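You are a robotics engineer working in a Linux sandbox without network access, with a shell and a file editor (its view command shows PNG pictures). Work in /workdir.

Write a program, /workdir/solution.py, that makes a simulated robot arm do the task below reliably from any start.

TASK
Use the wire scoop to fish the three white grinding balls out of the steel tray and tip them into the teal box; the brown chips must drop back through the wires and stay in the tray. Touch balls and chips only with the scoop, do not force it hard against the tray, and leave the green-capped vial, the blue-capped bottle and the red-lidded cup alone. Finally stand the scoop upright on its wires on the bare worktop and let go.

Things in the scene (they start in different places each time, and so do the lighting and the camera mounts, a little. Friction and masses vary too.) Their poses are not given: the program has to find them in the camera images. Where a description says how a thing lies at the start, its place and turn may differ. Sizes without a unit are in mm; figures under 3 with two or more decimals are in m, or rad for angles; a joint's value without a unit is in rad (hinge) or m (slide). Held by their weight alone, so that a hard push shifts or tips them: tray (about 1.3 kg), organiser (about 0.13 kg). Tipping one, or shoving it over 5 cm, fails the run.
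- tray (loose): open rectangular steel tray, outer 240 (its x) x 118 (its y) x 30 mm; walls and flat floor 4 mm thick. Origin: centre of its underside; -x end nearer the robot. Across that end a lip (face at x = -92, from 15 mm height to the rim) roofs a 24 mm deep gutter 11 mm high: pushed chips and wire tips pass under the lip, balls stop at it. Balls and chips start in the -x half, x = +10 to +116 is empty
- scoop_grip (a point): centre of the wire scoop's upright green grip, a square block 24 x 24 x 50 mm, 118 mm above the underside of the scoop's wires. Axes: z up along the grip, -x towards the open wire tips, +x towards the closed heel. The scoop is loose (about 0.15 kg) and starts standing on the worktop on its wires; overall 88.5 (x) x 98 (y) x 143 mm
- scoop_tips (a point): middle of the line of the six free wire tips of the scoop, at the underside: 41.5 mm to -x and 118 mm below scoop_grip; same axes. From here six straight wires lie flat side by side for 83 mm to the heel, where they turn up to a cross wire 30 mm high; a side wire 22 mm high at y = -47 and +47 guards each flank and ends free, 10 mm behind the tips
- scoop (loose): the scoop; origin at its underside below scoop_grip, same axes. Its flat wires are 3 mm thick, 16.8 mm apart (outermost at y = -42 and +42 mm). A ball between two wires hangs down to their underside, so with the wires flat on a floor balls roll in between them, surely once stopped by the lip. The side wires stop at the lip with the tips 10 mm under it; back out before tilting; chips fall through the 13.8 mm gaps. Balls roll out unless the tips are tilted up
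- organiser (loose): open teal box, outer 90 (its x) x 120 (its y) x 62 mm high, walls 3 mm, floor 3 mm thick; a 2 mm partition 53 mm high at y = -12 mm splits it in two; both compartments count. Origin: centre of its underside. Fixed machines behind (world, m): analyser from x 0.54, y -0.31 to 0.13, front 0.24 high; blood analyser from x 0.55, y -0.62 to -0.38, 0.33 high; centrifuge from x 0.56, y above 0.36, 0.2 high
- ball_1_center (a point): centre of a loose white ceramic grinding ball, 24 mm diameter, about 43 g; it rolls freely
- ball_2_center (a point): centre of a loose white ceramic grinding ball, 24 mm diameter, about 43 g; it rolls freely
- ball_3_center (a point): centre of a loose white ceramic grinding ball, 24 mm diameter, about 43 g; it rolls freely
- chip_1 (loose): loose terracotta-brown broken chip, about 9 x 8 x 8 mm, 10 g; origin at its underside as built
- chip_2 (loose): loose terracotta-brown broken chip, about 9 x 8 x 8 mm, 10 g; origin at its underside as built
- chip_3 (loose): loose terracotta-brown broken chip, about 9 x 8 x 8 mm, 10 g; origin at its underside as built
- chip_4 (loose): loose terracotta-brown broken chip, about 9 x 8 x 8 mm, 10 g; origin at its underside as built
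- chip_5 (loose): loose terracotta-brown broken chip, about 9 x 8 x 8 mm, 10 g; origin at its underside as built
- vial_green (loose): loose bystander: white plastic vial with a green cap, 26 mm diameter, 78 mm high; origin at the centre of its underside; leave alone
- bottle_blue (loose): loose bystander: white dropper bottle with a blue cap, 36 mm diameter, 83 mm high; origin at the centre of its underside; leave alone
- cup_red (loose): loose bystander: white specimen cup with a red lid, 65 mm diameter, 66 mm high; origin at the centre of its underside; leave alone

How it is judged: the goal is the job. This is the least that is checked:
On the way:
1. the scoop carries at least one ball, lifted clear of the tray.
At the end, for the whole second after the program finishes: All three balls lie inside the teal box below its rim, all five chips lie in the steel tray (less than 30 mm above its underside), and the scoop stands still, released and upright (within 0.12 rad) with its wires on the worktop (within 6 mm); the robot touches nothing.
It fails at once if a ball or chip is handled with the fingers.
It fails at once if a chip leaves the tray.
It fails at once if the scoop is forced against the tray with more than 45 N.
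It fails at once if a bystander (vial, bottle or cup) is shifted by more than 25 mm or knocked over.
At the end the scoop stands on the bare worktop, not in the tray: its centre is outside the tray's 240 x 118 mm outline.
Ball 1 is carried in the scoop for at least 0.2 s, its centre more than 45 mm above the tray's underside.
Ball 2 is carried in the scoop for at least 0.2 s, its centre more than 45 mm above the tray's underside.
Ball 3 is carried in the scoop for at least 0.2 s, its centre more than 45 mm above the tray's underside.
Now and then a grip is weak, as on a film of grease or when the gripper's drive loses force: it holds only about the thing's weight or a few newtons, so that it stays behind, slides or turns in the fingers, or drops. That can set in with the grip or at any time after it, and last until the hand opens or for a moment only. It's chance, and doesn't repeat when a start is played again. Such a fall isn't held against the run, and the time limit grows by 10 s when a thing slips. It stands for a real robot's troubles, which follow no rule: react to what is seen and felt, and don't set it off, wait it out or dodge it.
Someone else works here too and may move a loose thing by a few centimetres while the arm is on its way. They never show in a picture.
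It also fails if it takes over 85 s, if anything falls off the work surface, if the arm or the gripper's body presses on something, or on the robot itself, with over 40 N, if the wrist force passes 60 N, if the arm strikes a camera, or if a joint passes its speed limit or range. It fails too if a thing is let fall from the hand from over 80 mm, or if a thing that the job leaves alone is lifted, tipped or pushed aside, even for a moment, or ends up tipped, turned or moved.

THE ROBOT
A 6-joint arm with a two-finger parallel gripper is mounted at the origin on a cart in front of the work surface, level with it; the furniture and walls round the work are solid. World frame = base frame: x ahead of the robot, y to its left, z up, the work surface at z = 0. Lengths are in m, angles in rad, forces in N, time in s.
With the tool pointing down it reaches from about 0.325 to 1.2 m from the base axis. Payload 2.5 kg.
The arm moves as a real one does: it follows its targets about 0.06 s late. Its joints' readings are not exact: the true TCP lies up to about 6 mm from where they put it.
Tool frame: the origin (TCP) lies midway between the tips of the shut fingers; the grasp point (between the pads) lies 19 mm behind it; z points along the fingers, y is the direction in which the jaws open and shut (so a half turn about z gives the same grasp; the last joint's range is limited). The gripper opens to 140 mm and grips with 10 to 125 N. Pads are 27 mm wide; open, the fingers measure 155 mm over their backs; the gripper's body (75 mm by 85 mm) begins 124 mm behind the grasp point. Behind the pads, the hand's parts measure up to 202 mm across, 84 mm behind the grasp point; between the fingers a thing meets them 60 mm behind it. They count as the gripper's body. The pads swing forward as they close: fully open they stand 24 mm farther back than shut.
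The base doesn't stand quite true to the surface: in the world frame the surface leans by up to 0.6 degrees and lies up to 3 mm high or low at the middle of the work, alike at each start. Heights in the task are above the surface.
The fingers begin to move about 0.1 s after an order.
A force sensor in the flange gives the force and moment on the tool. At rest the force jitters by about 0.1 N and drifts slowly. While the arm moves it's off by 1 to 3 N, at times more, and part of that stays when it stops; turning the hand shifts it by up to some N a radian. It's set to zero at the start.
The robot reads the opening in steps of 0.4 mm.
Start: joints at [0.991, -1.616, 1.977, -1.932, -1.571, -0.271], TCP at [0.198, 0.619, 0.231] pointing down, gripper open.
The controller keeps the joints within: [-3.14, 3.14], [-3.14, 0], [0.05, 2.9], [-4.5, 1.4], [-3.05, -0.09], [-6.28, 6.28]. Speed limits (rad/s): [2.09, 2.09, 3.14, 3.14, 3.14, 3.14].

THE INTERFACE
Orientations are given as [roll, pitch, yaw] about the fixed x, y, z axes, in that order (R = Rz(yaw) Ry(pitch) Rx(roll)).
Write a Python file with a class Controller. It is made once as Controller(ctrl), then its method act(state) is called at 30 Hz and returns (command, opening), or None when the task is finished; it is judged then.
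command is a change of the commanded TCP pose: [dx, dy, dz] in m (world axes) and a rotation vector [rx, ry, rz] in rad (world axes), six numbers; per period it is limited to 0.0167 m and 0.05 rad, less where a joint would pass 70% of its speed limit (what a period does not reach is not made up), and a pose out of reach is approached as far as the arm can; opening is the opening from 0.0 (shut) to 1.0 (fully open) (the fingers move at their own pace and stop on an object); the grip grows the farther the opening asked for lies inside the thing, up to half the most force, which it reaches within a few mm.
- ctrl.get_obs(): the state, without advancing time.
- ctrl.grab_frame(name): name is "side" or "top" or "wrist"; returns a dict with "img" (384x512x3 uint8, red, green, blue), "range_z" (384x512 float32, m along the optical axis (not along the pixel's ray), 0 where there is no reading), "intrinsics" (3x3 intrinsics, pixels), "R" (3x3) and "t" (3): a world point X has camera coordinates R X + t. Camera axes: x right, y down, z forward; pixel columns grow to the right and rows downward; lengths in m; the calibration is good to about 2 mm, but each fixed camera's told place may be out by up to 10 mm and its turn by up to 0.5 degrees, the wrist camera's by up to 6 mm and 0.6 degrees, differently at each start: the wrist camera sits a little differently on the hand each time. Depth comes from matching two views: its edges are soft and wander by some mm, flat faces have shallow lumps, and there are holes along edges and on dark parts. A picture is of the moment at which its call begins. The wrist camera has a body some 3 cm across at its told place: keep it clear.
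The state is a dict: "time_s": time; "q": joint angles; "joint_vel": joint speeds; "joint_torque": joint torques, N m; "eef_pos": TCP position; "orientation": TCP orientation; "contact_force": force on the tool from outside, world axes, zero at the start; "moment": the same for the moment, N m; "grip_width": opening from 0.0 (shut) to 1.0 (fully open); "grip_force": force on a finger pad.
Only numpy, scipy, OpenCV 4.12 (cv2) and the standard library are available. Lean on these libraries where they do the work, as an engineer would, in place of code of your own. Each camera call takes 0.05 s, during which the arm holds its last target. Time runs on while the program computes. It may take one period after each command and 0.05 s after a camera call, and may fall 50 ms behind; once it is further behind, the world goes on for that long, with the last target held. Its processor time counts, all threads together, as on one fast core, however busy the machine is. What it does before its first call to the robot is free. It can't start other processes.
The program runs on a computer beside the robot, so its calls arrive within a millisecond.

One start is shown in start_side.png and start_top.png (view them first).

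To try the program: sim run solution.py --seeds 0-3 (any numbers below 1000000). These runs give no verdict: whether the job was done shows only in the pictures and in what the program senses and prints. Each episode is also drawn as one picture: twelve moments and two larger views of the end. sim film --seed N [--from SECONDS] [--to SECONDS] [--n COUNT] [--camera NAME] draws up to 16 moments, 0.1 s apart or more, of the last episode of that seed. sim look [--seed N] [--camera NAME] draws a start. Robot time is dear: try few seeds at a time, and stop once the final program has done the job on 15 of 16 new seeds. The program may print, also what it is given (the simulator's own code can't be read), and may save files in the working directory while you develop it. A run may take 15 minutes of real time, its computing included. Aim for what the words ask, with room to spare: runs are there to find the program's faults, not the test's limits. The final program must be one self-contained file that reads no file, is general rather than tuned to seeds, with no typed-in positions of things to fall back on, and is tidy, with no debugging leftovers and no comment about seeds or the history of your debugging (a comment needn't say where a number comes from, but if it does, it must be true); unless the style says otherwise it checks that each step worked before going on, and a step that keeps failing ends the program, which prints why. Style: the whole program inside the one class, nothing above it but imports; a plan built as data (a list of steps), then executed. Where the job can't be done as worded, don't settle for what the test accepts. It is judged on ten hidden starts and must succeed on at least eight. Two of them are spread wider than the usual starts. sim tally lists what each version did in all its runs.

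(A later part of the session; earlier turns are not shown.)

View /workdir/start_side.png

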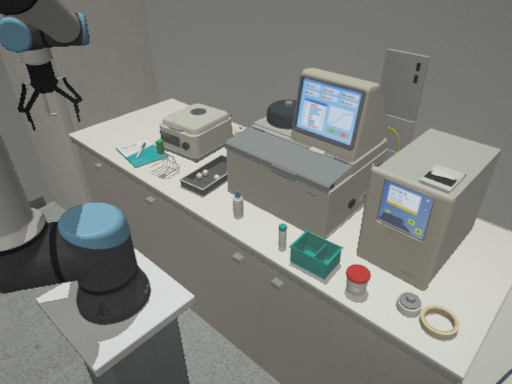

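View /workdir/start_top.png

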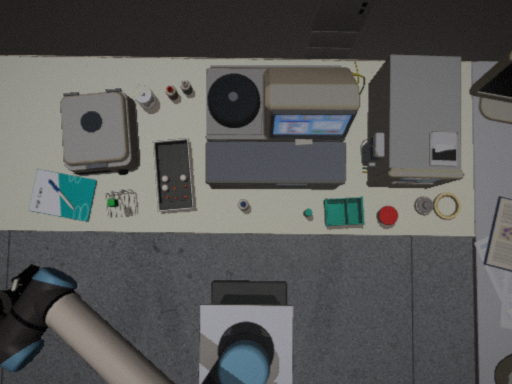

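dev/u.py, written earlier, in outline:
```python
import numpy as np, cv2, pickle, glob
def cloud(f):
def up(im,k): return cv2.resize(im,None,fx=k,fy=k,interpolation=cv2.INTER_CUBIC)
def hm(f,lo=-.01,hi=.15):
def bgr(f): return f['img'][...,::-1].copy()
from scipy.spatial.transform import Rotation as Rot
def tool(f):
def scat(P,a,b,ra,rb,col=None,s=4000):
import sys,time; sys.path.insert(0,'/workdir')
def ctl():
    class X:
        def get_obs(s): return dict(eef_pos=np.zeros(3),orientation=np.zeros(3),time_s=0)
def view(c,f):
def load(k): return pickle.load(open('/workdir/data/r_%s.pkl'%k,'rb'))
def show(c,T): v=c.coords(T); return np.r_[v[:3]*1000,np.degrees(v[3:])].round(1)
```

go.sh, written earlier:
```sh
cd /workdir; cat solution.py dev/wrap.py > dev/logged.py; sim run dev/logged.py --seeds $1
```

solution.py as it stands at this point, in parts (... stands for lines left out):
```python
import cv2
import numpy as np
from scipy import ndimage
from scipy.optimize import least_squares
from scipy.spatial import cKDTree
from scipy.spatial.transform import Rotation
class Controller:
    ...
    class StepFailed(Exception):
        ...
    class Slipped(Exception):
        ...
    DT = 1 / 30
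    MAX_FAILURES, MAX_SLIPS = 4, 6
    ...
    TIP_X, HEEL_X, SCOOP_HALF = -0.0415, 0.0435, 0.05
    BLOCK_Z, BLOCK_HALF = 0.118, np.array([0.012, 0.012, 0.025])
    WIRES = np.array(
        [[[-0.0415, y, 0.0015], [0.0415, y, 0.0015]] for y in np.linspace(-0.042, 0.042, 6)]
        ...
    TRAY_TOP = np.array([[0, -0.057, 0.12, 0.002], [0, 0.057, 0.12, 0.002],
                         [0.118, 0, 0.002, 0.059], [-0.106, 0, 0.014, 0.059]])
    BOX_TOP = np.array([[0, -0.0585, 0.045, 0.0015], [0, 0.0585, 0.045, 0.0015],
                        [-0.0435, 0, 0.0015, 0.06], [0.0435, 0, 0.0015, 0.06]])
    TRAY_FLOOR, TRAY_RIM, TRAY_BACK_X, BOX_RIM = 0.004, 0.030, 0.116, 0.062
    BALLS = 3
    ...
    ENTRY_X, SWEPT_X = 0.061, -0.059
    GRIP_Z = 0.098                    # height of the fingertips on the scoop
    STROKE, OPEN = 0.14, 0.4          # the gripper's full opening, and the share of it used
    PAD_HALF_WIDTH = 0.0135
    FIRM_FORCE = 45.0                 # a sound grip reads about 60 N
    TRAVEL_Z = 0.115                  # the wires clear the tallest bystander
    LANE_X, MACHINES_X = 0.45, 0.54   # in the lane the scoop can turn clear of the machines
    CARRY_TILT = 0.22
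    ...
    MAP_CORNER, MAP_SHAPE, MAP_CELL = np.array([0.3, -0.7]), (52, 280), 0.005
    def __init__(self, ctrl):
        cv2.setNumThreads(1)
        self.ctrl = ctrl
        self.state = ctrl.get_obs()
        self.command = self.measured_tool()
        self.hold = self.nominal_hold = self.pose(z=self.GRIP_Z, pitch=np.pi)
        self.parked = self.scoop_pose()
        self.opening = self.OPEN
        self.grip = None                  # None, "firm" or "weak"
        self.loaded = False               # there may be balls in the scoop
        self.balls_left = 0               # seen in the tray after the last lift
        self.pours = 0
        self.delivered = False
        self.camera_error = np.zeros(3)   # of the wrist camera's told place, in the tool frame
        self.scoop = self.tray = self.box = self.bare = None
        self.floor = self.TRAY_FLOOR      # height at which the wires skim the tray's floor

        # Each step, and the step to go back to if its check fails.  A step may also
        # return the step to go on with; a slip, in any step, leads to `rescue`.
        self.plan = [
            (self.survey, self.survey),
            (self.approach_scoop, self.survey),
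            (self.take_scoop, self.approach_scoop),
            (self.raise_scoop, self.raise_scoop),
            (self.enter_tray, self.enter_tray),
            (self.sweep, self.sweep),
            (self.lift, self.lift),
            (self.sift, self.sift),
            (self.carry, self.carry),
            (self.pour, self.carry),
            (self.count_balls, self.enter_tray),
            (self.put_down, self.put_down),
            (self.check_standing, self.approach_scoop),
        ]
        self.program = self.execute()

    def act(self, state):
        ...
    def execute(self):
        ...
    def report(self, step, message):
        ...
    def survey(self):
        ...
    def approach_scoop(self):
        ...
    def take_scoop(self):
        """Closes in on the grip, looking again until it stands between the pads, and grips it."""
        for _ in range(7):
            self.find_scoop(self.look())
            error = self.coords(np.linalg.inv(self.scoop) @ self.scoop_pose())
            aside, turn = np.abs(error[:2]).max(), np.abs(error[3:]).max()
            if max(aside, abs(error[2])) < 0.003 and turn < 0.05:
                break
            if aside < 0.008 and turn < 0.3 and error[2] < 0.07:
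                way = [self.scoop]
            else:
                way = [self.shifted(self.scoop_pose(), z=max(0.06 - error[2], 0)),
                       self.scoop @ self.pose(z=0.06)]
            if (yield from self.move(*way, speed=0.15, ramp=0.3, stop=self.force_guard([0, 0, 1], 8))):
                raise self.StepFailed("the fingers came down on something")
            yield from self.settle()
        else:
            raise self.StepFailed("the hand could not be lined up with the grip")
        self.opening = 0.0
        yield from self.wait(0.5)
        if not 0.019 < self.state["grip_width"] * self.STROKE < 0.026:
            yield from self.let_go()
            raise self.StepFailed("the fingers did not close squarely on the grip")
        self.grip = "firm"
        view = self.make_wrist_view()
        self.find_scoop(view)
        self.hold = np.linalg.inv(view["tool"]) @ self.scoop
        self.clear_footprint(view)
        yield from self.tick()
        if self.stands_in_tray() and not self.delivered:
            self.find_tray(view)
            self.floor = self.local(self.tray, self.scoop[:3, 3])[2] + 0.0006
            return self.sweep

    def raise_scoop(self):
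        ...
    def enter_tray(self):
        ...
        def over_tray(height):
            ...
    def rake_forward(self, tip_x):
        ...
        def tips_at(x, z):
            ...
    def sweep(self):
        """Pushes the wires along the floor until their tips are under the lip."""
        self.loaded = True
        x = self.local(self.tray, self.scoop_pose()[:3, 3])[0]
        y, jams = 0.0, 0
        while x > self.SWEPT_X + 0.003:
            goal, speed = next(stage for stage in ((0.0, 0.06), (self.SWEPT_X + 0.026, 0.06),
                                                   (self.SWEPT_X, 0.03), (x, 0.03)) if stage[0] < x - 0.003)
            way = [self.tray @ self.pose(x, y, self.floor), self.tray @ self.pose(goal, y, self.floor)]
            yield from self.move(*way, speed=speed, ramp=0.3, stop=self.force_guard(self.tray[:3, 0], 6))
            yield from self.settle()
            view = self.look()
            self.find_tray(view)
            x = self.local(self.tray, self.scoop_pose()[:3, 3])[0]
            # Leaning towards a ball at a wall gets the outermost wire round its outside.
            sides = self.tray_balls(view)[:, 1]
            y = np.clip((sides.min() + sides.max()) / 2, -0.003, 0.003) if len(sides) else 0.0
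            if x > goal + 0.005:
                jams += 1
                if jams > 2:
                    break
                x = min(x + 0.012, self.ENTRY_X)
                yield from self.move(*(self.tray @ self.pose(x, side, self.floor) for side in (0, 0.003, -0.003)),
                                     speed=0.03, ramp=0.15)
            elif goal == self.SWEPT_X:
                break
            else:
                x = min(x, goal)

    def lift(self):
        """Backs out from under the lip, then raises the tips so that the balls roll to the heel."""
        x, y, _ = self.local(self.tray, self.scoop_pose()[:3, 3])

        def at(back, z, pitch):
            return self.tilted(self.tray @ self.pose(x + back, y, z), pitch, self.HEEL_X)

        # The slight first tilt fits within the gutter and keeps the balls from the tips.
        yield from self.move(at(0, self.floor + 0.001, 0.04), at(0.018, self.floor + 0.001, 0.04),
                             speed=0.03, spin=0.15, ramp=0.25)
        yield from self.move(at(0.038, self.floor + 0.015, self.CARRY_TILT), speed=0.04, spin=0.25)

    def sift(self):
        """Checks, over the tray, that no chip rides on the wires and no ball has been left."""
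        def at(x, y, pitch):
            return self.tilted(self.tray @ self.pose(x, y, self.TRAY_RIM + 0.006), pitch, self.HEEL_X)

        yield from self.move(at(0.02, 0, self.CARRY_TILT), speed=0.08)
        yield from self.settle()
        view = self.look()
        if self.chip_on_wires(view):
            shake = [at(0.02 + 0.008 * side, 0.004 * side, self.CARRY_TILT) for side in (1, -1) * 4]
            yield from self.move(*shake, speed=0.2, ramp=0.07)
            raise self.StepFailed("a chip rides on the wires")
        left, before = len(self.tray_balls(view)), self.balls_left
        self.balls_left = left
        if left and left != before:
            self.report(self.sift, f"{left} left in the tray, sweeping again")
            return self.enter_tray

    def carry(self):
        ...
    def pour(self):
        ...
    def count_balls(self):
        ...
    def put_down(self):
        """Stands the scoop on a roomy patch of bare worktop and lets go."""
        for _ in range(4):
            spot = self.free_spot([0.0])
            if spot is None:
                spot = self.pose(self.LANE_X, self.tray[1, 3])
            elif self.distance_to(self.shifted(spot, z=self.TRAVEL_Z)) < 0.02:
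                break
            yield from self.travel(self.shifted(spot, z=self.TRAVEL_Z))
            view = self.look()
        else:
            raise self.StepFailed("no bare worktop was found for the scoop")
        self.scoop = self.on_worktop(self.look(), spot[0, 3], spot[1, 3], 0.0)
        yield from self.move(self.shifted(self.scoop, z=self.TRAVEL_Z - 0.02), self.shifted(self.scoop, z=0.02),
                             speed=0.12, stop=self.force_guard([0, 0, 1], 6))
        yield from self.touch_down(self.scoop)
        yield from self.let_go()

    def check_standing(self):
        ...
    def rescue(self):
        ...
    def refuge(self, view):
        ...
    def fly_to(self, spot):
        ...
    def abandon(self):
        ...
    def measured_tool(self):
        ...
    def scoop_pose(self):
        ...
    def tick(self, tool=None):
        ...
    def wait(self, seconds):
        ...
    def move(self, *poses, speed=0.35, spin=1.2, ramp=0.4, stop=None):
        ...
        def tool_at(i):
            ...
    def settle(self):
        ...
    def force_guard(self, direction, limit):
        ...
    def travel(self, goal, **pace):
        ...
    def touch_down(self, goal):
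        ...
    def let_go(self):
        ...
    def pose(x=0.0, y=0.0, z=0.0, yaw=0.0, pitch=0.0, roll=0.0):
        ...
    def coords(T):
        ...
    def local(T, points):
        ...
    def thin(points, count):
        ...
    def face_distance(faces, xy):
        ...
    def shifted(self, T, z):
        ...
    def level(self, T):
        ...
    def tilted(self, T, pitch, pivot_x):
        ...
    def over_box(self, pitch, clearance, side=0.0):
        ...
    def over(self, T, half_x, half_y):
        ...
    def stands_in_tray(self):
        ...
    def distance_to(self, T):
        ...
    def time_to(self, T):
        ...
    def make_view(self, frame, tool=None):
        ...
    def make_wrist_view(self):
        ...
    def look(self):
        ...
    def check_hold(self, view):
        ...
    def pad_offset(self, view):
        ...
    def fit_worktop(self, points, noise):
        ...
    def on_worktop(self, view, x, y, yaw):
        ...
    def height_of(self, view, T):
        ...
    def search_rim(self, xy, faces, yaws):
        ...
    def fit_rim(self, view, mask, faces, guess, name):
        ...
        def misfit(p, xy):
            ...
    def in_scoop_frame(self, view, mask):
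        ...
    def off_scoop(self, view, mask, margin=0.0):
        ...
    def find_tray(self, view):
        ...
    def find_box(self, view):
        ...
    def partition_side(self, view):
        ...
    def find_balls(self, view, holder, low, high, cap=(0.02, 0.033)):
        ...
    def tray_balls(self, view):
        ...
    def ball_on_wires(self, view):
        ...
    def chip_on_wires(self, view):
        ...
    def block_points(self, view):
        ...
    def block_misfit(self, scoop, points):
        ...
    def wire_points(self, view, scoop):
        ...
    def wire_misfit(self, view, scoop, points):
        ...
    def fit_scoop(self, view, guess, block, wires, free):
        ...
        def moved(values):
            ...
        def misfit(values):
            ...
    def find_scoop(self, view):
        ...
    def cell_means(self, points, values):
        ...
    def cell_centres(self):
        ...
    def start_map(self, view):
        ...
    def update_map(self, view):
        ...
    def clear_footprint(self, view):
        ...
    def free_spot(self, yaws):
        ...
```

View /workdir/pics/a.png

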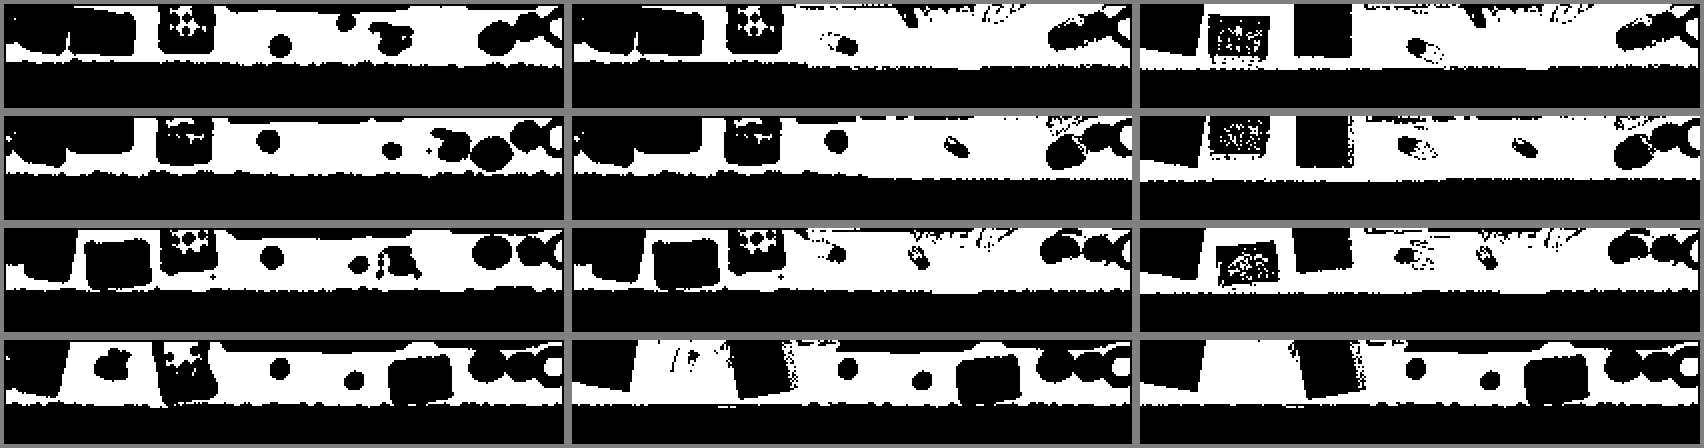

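```bash
cd /workdir; python3 - <<'E'
s=open('solution.py').read()
def rep(a,b):
    global s
    assert s.count(a)==1,a
    s=s.replace(a,b)
rep("        self.pours = 0\n","")
rep("self.STROKE < 0.026:","self.STROKE < 0.0245:")
rep('''        self.hold = np.linalg.inv(view["tool"]) @ self.scoop
        self.clear''','''        # The pads centre and square the block more exactly than the camera measures it.
        self.hold = np.linalg.inv(view["tool"]) @ self.scoop
        self.hold = self.hold @ self.pose(yaw=-self.coords(np.linalg.inv(self.nominal_hold) @ self.hold)[3])
        self.hold[1, 3] -= (self.hold @ [0, 0, self.BLOCK_Z, 1])[1]
        self.clear''')
a=s.index("        y, jams = 0.0, 0"); b=s.index("    def lift(self)")
s=s[:a]+'''        y = 0.0
        for goal, speed in ((0.0, 0.06), (self.SWEPT_X + 0.026, 0.06), (self.SWEPT_X, 0.03)):
            for attempt in range(3):
                if x < goal + 0.004:
                    break
                if attempt:
                    # Something jams: backs off and nudges it from side to side.
                    x = min(x + 0.012, self.ENTRY_X)
                    nudges = [self.tray @ self.pose(x, side, self.floor) for side in (y, 0.003, -0.003)]
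                    yield from self.move(*nudges, speed=0.03, ramp=0.15)
                way = [self.tray @ self.pose(along, y, self.floor) for along in (x, goal)]
                yield from self.move(*way, speed=speed, ramp=0.3, stop=self.force_guard(self.tray[:3, 0], 6))
                yield from self.settle()
                view = self.look()
                self.find_tray(view)
                x = self.local(self.tray, self.scoop_pose()[:3, 3])[0]
                # Keeping to the side of a ball at a wall gets the outermost wire round it.
                sides = self.tray_balls(view)[:, 1]
                y = np.clip((sides.min() + sides.max()) / 2, -0.003, 0.003) if len(sides) else 0.0
        if x > self.SWEPT_X + 0.03:
            raise self.StepFailed("the scoop jams short of the lip")

'''+s[b:]
rep('''        if left and left != before:''','''        if left and (left < before or not before):''')
rep('''            yield from self.travel(self.shifted(spot, z=self.TRAVEL_Z))
            view = self.look()''','''            yield from self.travel(self.shifted(spot, z=self.TRAVEL_Z))
            self.look()''')
open('solution.py','w').write(s)
E
bash dev/go.sh 1,4-8 || true; ls data
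```

```text
seed 1: ran (30.98 s)
  peaks (forces smoothed over 0.04 s; joint_speed as a share of its limit): {'wrist_N': 5.47, 'joint_speed': 0.53}
  printed:
    22.1 s, pour: the box is not where it was expected
    22.8 s, pour: the box is not where it was expected
    23.6 s, pour: the box is not where it was expected
    24.3 s, pour: the box is not where it was expected
    24.3 s, pour: giving up: this step keeps failing
    log 197400
seed 4: ran (36.1 s)
  peaks (forces smoothed over 0.04 s; joint_speed as a share of its limit): {'wrist_N': 5.71, 'joint_speed': 0.43}
  printed:
    34.8 s: done
    log 204757
seed 5: ran (37.33 s)
  peaks (forces smoothed over 0.04 s; joint_speed as a share of its limit): {'wrist_N': 5.28, 'joint_speed': 0.42}
  printed:
    36.0 s: done
    log 232173
seed 6: ran (36.32 s, 0.05 s of it while the program computed)
  peaks (forces smoothed over 0.04 s; joint_speed as a share of its limit): {'wrist_N': 6.13, 'joint_speed': 0.42}
  printed:
    34.9 s: done
    log 581938
seed 7: ran (36.0 s)
  peaks (forces smoothed over 0.04 s; joint_speed as a share of its limit): {'wrist_N': 5.35, 'joint_speed': 0.44}
  printed:
    34.6 s: done
    log 489108
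seed 8: ran (37.28 s)
  peaks (forces smoothed over 0.04 s; joint_speed as a share of its limit): {'wrist_N': 5.67, 'joint_speed': 0.55}; upsets: ['scoop was moved 16 mm at 3.4 s']
  printed:
    35.9 s: done
    log 293610
seed 1 drawn, picture: /workdir/pics/film_22_1.png
seed 4 drawn, picture: /workdir/pics/film_22_4.png
seed 5 drawn, picture: /workdir/pics/film_22_5.png
seed 6 drawn, picture: /workdir/pics/film_22_6.png
seed 7 drawn, picture: /workdir/pics/film_22_7.png
seed 8 drawn, picture: /workdir/pics/film_22_8.png
6 run
p_1799213017496.pkl
p_1799213017547.pkl
p_1799213017577.pkl
p_1799213017599.pkl
p_1799213021524.pkl
p_1799213021587.pkl
q_1799213186850.pkl
q_1799213188064.pkl
q_1799213188078.pkl
r_197400.pkl
r_197400.txt
r_204757.pkl
r_204757.txt
r_232173.pkl
r_232173.txt
r_293610.pkl
r_293610.txt
r_489108.pkl
r_489108.txt
r_581938.pkl
r_581938.txt
```

```bash
cd /workdir/dev; cat ../data/r_197400.txt; cat > t6.py <<'E'
from u import *
c=ctl(); d=load('197400')
f=[f for f in d['frames'] if f['step']=='carry' or f['step']=='pour'][0]; v=view(c,f); print(show(c,c.box))
m=v['teal']&(np.abs(v['height']-.061)<.005); print(m.sum(),v['teal'].sum())
hsv=cv2.cvtColor(f['img'],cv2.COLOR_RGB2HSV)
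cv2.imwrite('../pics/a.png',np.hstack([up(bgr(f),2),up(hm(f),2)]))
E
python3 t6.py
```

View /workdir/pics/a.png

View /workdir/pics/film_22_4.png

```text
0.00 STEP survey [197.6, 619.3, 133.2, -107.7, 0.0, 0.0]
0.00 STEP approach_scoop [197.6, 619.3, 133.2, -107.7, 0.0, 0.0]
2.88    find_scoop [491.6, 395.5, 0.1, -15.0, -0.6, -0.1]
2.88 STEP take_scoop [479.8, 410.4, 115.0, 0.0, 0.0, 0.0]
2.88    find_scoop [489.8, 400.3, 0.0, -14.5, -0.6, -0.1]
3.85    find_scoop [489.3, 400.1, -0.1, -14.3, -0.6, -0.2]
4.80    find_scoop [489.3, 400.3, -0.3, -13.4, -0.6, -0.2]
5.35    find_scoop [489.3, 399.8, -0.2, -14.8, -0.6, -0.2]
5.43 STEP raise_scoop [489.1, 400.1, -0.4, -14.3, -0.6, -0.2]
6.10 STEP enter_tray [489.1, 400.1, 14.6, -14.3, -0.6, -0.2]
7.92    find_tray [545.6, 241.0, 0.8, 9.7, -0.6, -0.4] [55.6, 16.0, 113.7, -0.5, 0.7, 0.4]
7.92    find_balls [[-0.074, -0.035], [-0.073, 0.031], [-0.043, -0.0]]
8.93    find_tray [545.2, 241.0, 0.6, 9.9, -0.7, -0.4] [61.5, -0.3, 42.2, -0.2, 0.0, 0.0]
8.93    find_balls [[-0.074, -0.035], [-0.073, 0.031], [-0.043, -0.0]]
10.52 STEP sweep [605.2, 251.5, 5.7, 9.9, -0.7, -0.4]
12.02    find_tray [544.3, 241.0, 0.9, 10.1, -0.6, -0.4] [0.8, -0.2, 4.1, -0.2, -0.0, -0.0]
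12.02    find_balls [[-0.075, -0.035], [-0.074, 0.031], [-0.044, -0.0]]
13.13    find_tray [544.3, 241.0, 1.2, 10.2, -0.7, -0.5] [-33.0, -1.7, 4.1, -0.0, 0.0, 0.0]
13.13    find_balls [[-0.078, -0.034], [-0.07, -0.001], [-0.078, 0.031]]
14.55    find_tray [543.8, 240.8, 1.4, 10.1, -0.6, -0.4] [-58.4, -1.3, 4.2, 0.1, -0.0, -0.0]
14.55    find_balls [[-0.08, -0.034], [-0.08, 0.032], [-0.07, -0.001]]
14.55 STEP lift [486.5, 229.3, 4.9, 10.2, -0.7, -0.5]
16.87 STEP sift [524.6, 236.3, 30.0, 10.0, 12.0, -0.4]
18.00    find_balls []
18.00 STEP carry [564.0, 244.8, 47.1, 10.0, 12.0, -0.4]
22.08 STEP pour [406.2, -338.0, 123.1, -176.6, 12.6, 0.0]
22.08 !! pour the box is not where it was expected
22.23 STEP carry [406.2, -338.0, 123.1, -176.6, 12.6, 0.0]
22.83 STEP pour [406.2, -338.0, 123.1, -176.6, 12.6, 0.0]
22.83 !! pour the box is not where it was expected
22.98 STEP carry [406.2, -338.0, 123.1, -176.6, 12.6, 0.0]
23.58 STEP pour [406.2, -338.0, 123.1, -176.6, 12.6, 0.0]
23.58 !! pour the box is not where it was expected
23.73 STEP carry [406.2, -338.0, 123.1, -176.6, 12.6, 0.0]
24.33 STEP pour [406.2, -338.0, 123.1, -176.6, 12.6, 0.0]
24.33 !! pour the box is not where it was expected
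24.33 !! pour giving up: this step keeps failing
24.33 STEP rescue [406.2, -338.0, 123.1, -176.6, 12.6, 0.0]
24.33    free_spot [462.5, -92.5, 0.0, -180.0, 0.0, 0.0]
24.33    refuge [462.5, -92.5, 3.0, -180.0, 0.3, 0.4] hold [-0.2, -0.0, -0.3, 0.0, 0.0, -0.0]
26.65    free_spot [462.5, -92.5, 0.0, -180.0, 0.0, 0.0]
26.65    refuge [462.5, -92.5, 3.2, -180.0, 0.4, 0.2] hold [-0.2, -0.0, -0.3, 0.0, 0.0, -0.0]
[ 459.4 -334.8    0.     3.4    0.     0. ]
140 3136
```

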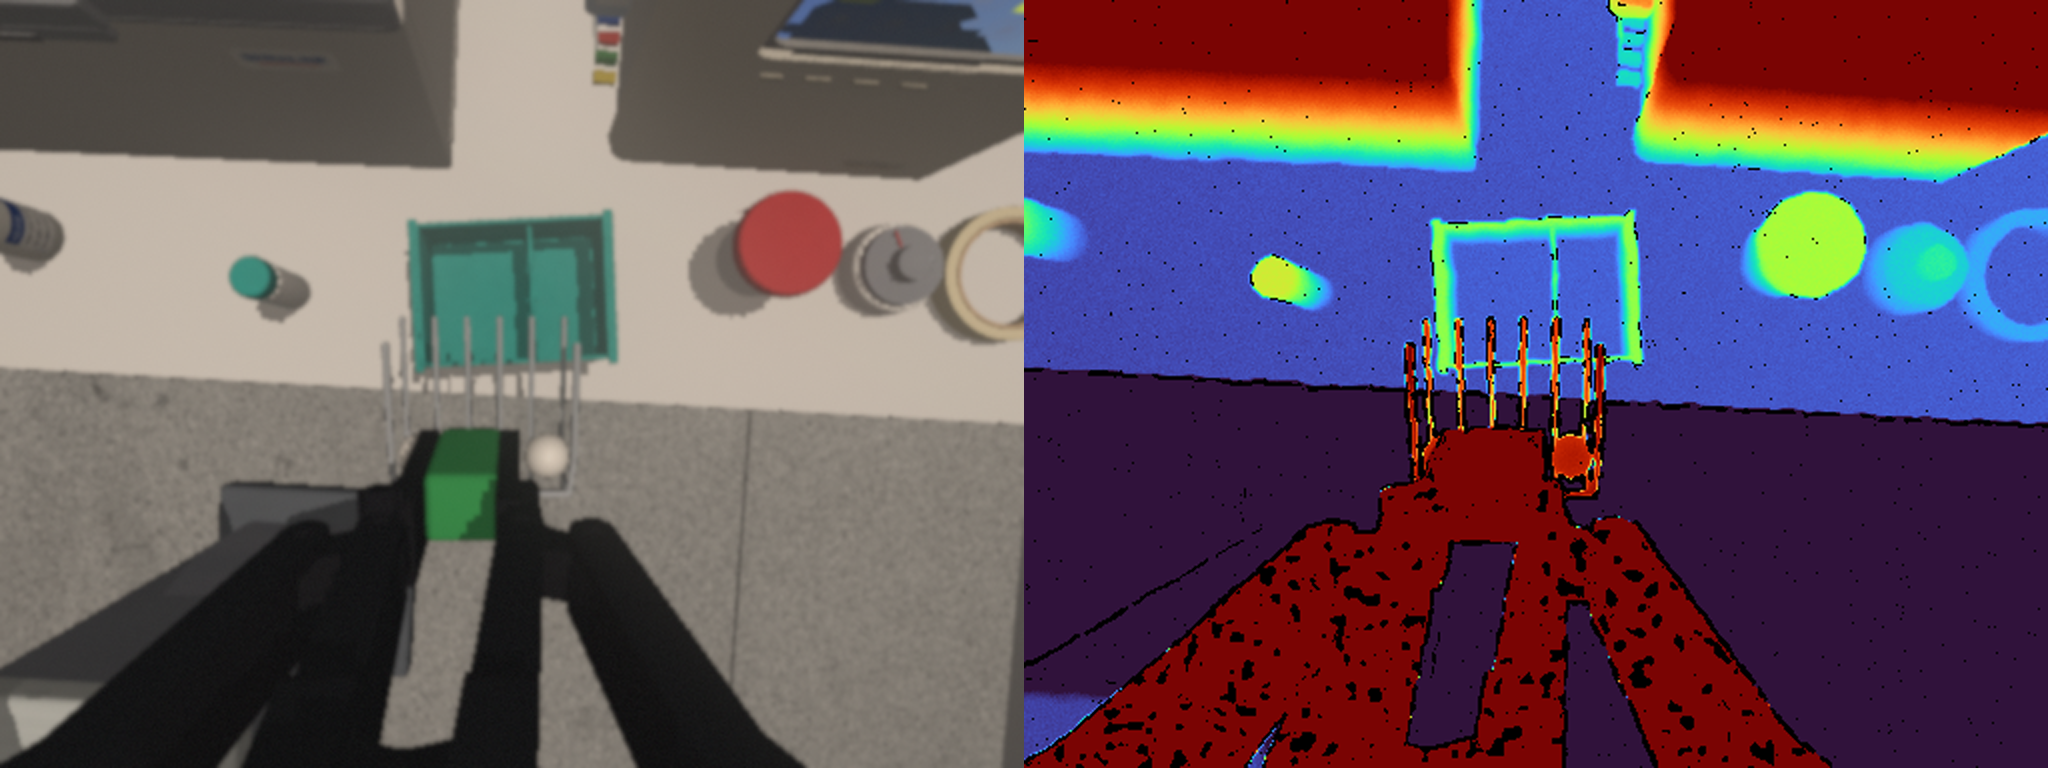

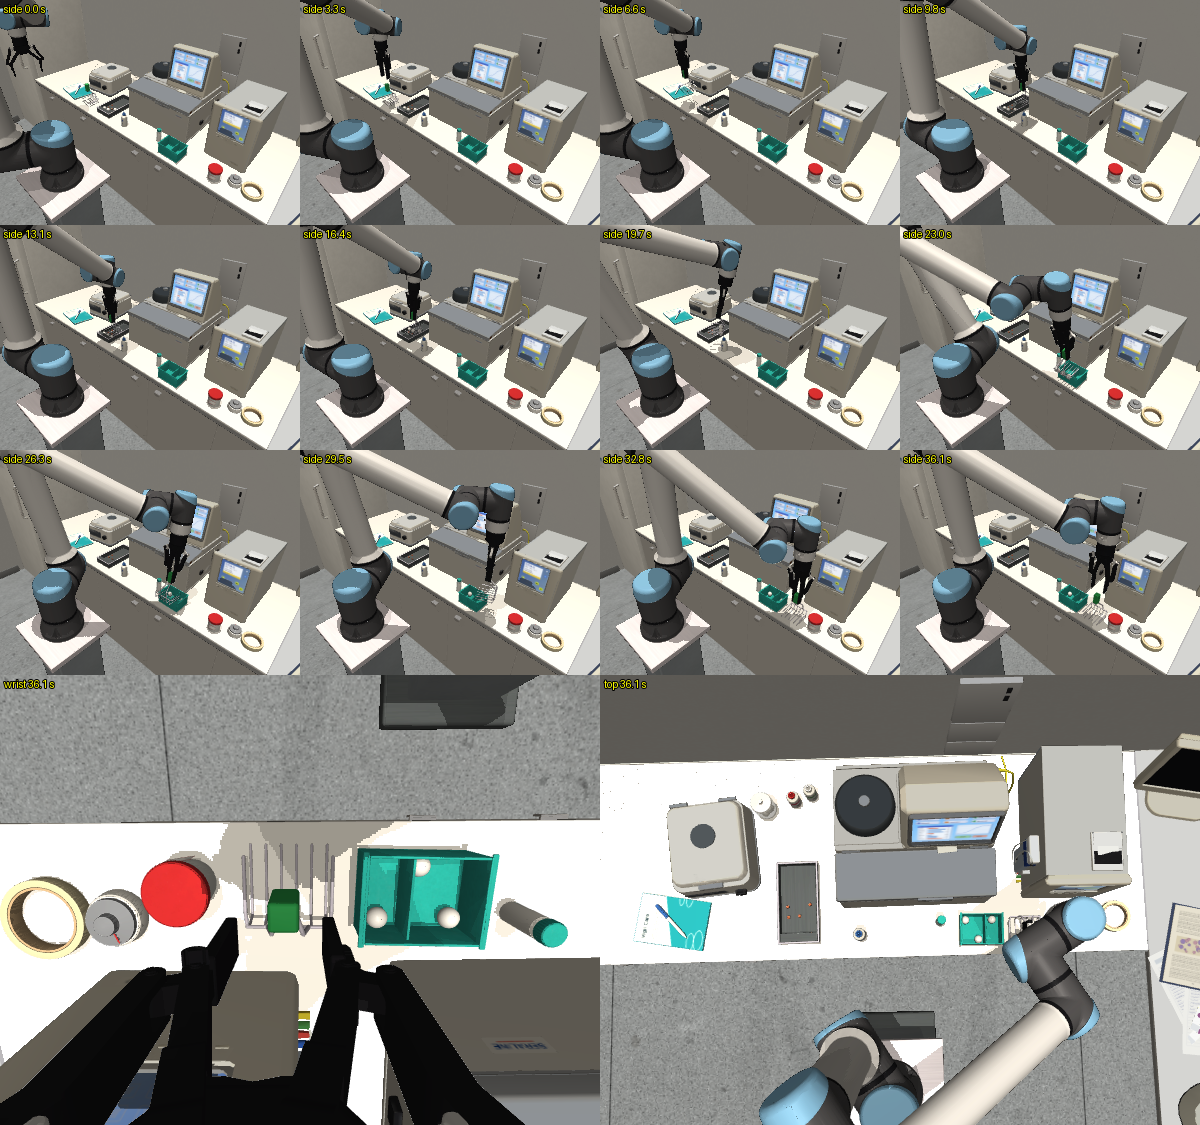

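```bash
cd /workdir/dev; cat > t7.py <<'E'
from u import *
c=ctl()
def pc(a): return np.percentile(a,[5,50,95],axis=0).T.astype(int).tolist() if len(a) else None
for p in sorted(glob.glob('../data/r_*.pkl')):
    d=pickle.load(open(p,'rb')); print(p)
    def get(step,i=0):
        f=[f for f in d['frames'] if f['step']==step][i]; v=view(c,f); ok=f['range_z']>0
        P=cloud(f)[ok]-(v['tool'][:3,:3]@f['err'] if v['tool'] is not None else 0); hsv=cv2.cvtColor(f['img'],cv2.COLOR_RGB2HSV)[ok][P[:,2]>-.04]
        return v,hsv
    v,hsv=get('pour',-2 if '197400' not in p else 0); q=c.local(c.box,v['points'])
    print('  box rim',pc(hsv[(abs(q[:,:2])<[.06,.075]).all(1)&(abs(v['height']-.06)<.005)]), 'table',pc(hsv[abs(v['height'])<.001]))
    v,hsv=get('sweep',0); E=v['tool']@c.hold
    print('  block',pc(hsv[(abs(c.block_misfit(E,v['points']))<.001)&(abs(c.local(E,v['points'])[:,1])<.008)]))
    v,hsv=get('enter_tray',1); q=c.local(c.tray,v['points']); ins=(abs(q[:,1])<.05)&(q[:,0]>-.088)&(q[:,0]<.01)
    print('  chip',pc(hsv[ins&(q[:,2]>.0105)&(q[:,2]<.0135)&(hsv[:,1]>60)]),'ball',pc(hsv[ins&(q[:,2]>.022)&(q[:,2]<.03)]),'rim',pc(hsv[(abs(q[:,1])<.06)&(abs(q[:,0])<.12)&(abs(q[:,2]-.03)<.003)]))
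    v,hsv=get('survey'); q=c.local(d['frames'][1]['box'],v['points']); print('  top teal',(v['teal']&(v['height']>.025)&(abs(q[:,:2])<.08).all(1)).sum(),'green',v['green'].sum(),len(c.block_points(v)),'table',pc(hsv[abs(v['height'])<.003]))
E
python3 t7.py
```

```text
../data/r_197400.pkl
  box rim [[77, 82, 83], [55, 102, 128], [90, 125, 139]] table [[14, 16, 17], [32, 33, 35], [173, 195, 197]]
  block [[64, 65, 66], [120, 135, 143], [69, 85, 133]]
  chip [[7, 8, 8], [112, 135, 142], [99, 156, 166]] ball [[15, 16, 19], [33, 37, 38], [129, 177, 220]] rim [[0, 15, 30], [4, 12, 20], [63, 71, 161]]
  top teal 225 green 260 65 table [[15, 18, 35], [21, 37, 43], [82, 140, 150]]
../data/r_204757.pkl
  box rim [[85, 86, 87], [51, 129, 145], [77, 131, 151]] table [[16, 120, 126], [5, 7, 14], [186, 193, 195]]
  block [[66, 66, 67], [113, 132, 137], [59, 88, 92]]
  chip [[7, 7, 8], [122, 138, 142], [98, 119, 176]] ball [[12, 15, 120], [2, 15, 17], [118, 167, 218]] rim [[60, 100, 158], [3, 7, 13], [64, 101, 180]]
  top teal 234 green 259 63 table [[87, 113, 123], [8, 14, 19], [100, 167, 176]]
../data/r_232173.pkl
  box rim [[82, 84, 85], [53, 148, 154], [84, 153, 174]] table [[21, 45, 60], [1, 2, 18], [176, 217, 218]]
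  block [[66, 66, 67], [133, 138, 145], [62, 105, 139]]
  chip [[9, 9, 10], [142, 149, 151], [125, 140, 218]] ball [[17, 18, 110], [3, 32, 34], [138, 174, 234]] rim [[0, 160, 177], [4, 10, 18], [57, 104, 196]]
  top teal 263 green 279 60 table [[25, 102, 120], [2, 8, 23], [97, 154, 165]]
../data/r_293610.pkl
  box rim [[77, 83, 84], [47, 149, 154], [72, 138, 157]] table [[28, 30, 33], [11, 13, 14], [195, 199, 201]]
  block [[65, 66, 67], [133, 140, 144], [72, 100, 102]]
  chip [[8, 9, 9], [131, 149, 154], [102, 175, 203]] ball [[16, 19, 111], [2, 39, 44], [132, 220, 233]] rim [[5, 10, 18], [11, 14, 21], [69, 109, 213]]
  top teal 260 green 277 64 table [[25, 51, 114], [8, 12, 30], [106, 160, 170]]
../data/r_489108.pkl
  box rim [[83, 86, 87], [46, 147, 155], [65, 119, 136]] table [[13, 14, 18], [15, 17, 18], [174, 188, 189]]
  block [[67, 67, 68], [131, 139, 143], [63, 74, 76]]
  chip [[8, 8, 9], [125, 143, 147], [90, 104, 138]] ball [[19, 21, 23], [19, 21, 22], [97, 129, 156]] rim [[0, 120, 135], [3, 10, 15], [55, 89, 155]]
  top teal 217 green 353 70 table [[4, 17, 150], [4, 13, 26], [75, 135, 144]]
../data/r_581938.pkl
  box rim [[86, 86, 87], [62, 150, 156], [60, 126, 139]] table [[0, 150, 165], [1, 3, 4], [170, 178, 180]]
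  block [[67, 67, 68], [135, 144, 147], [64, 103, 154]]
  chip [[7, 8, 9], [126, 145, 148], [108, 128, 192]] ball [[10, 12, 15], [14, 17, 18], [111, 146, 200]] rim [[120, 135, 159], [9, 12, 18], [57, 70, 181]]
  top teal 143 green 209 53 table [[100, 132, 150], [5, 11, 24], [89, 136, 143]]
```

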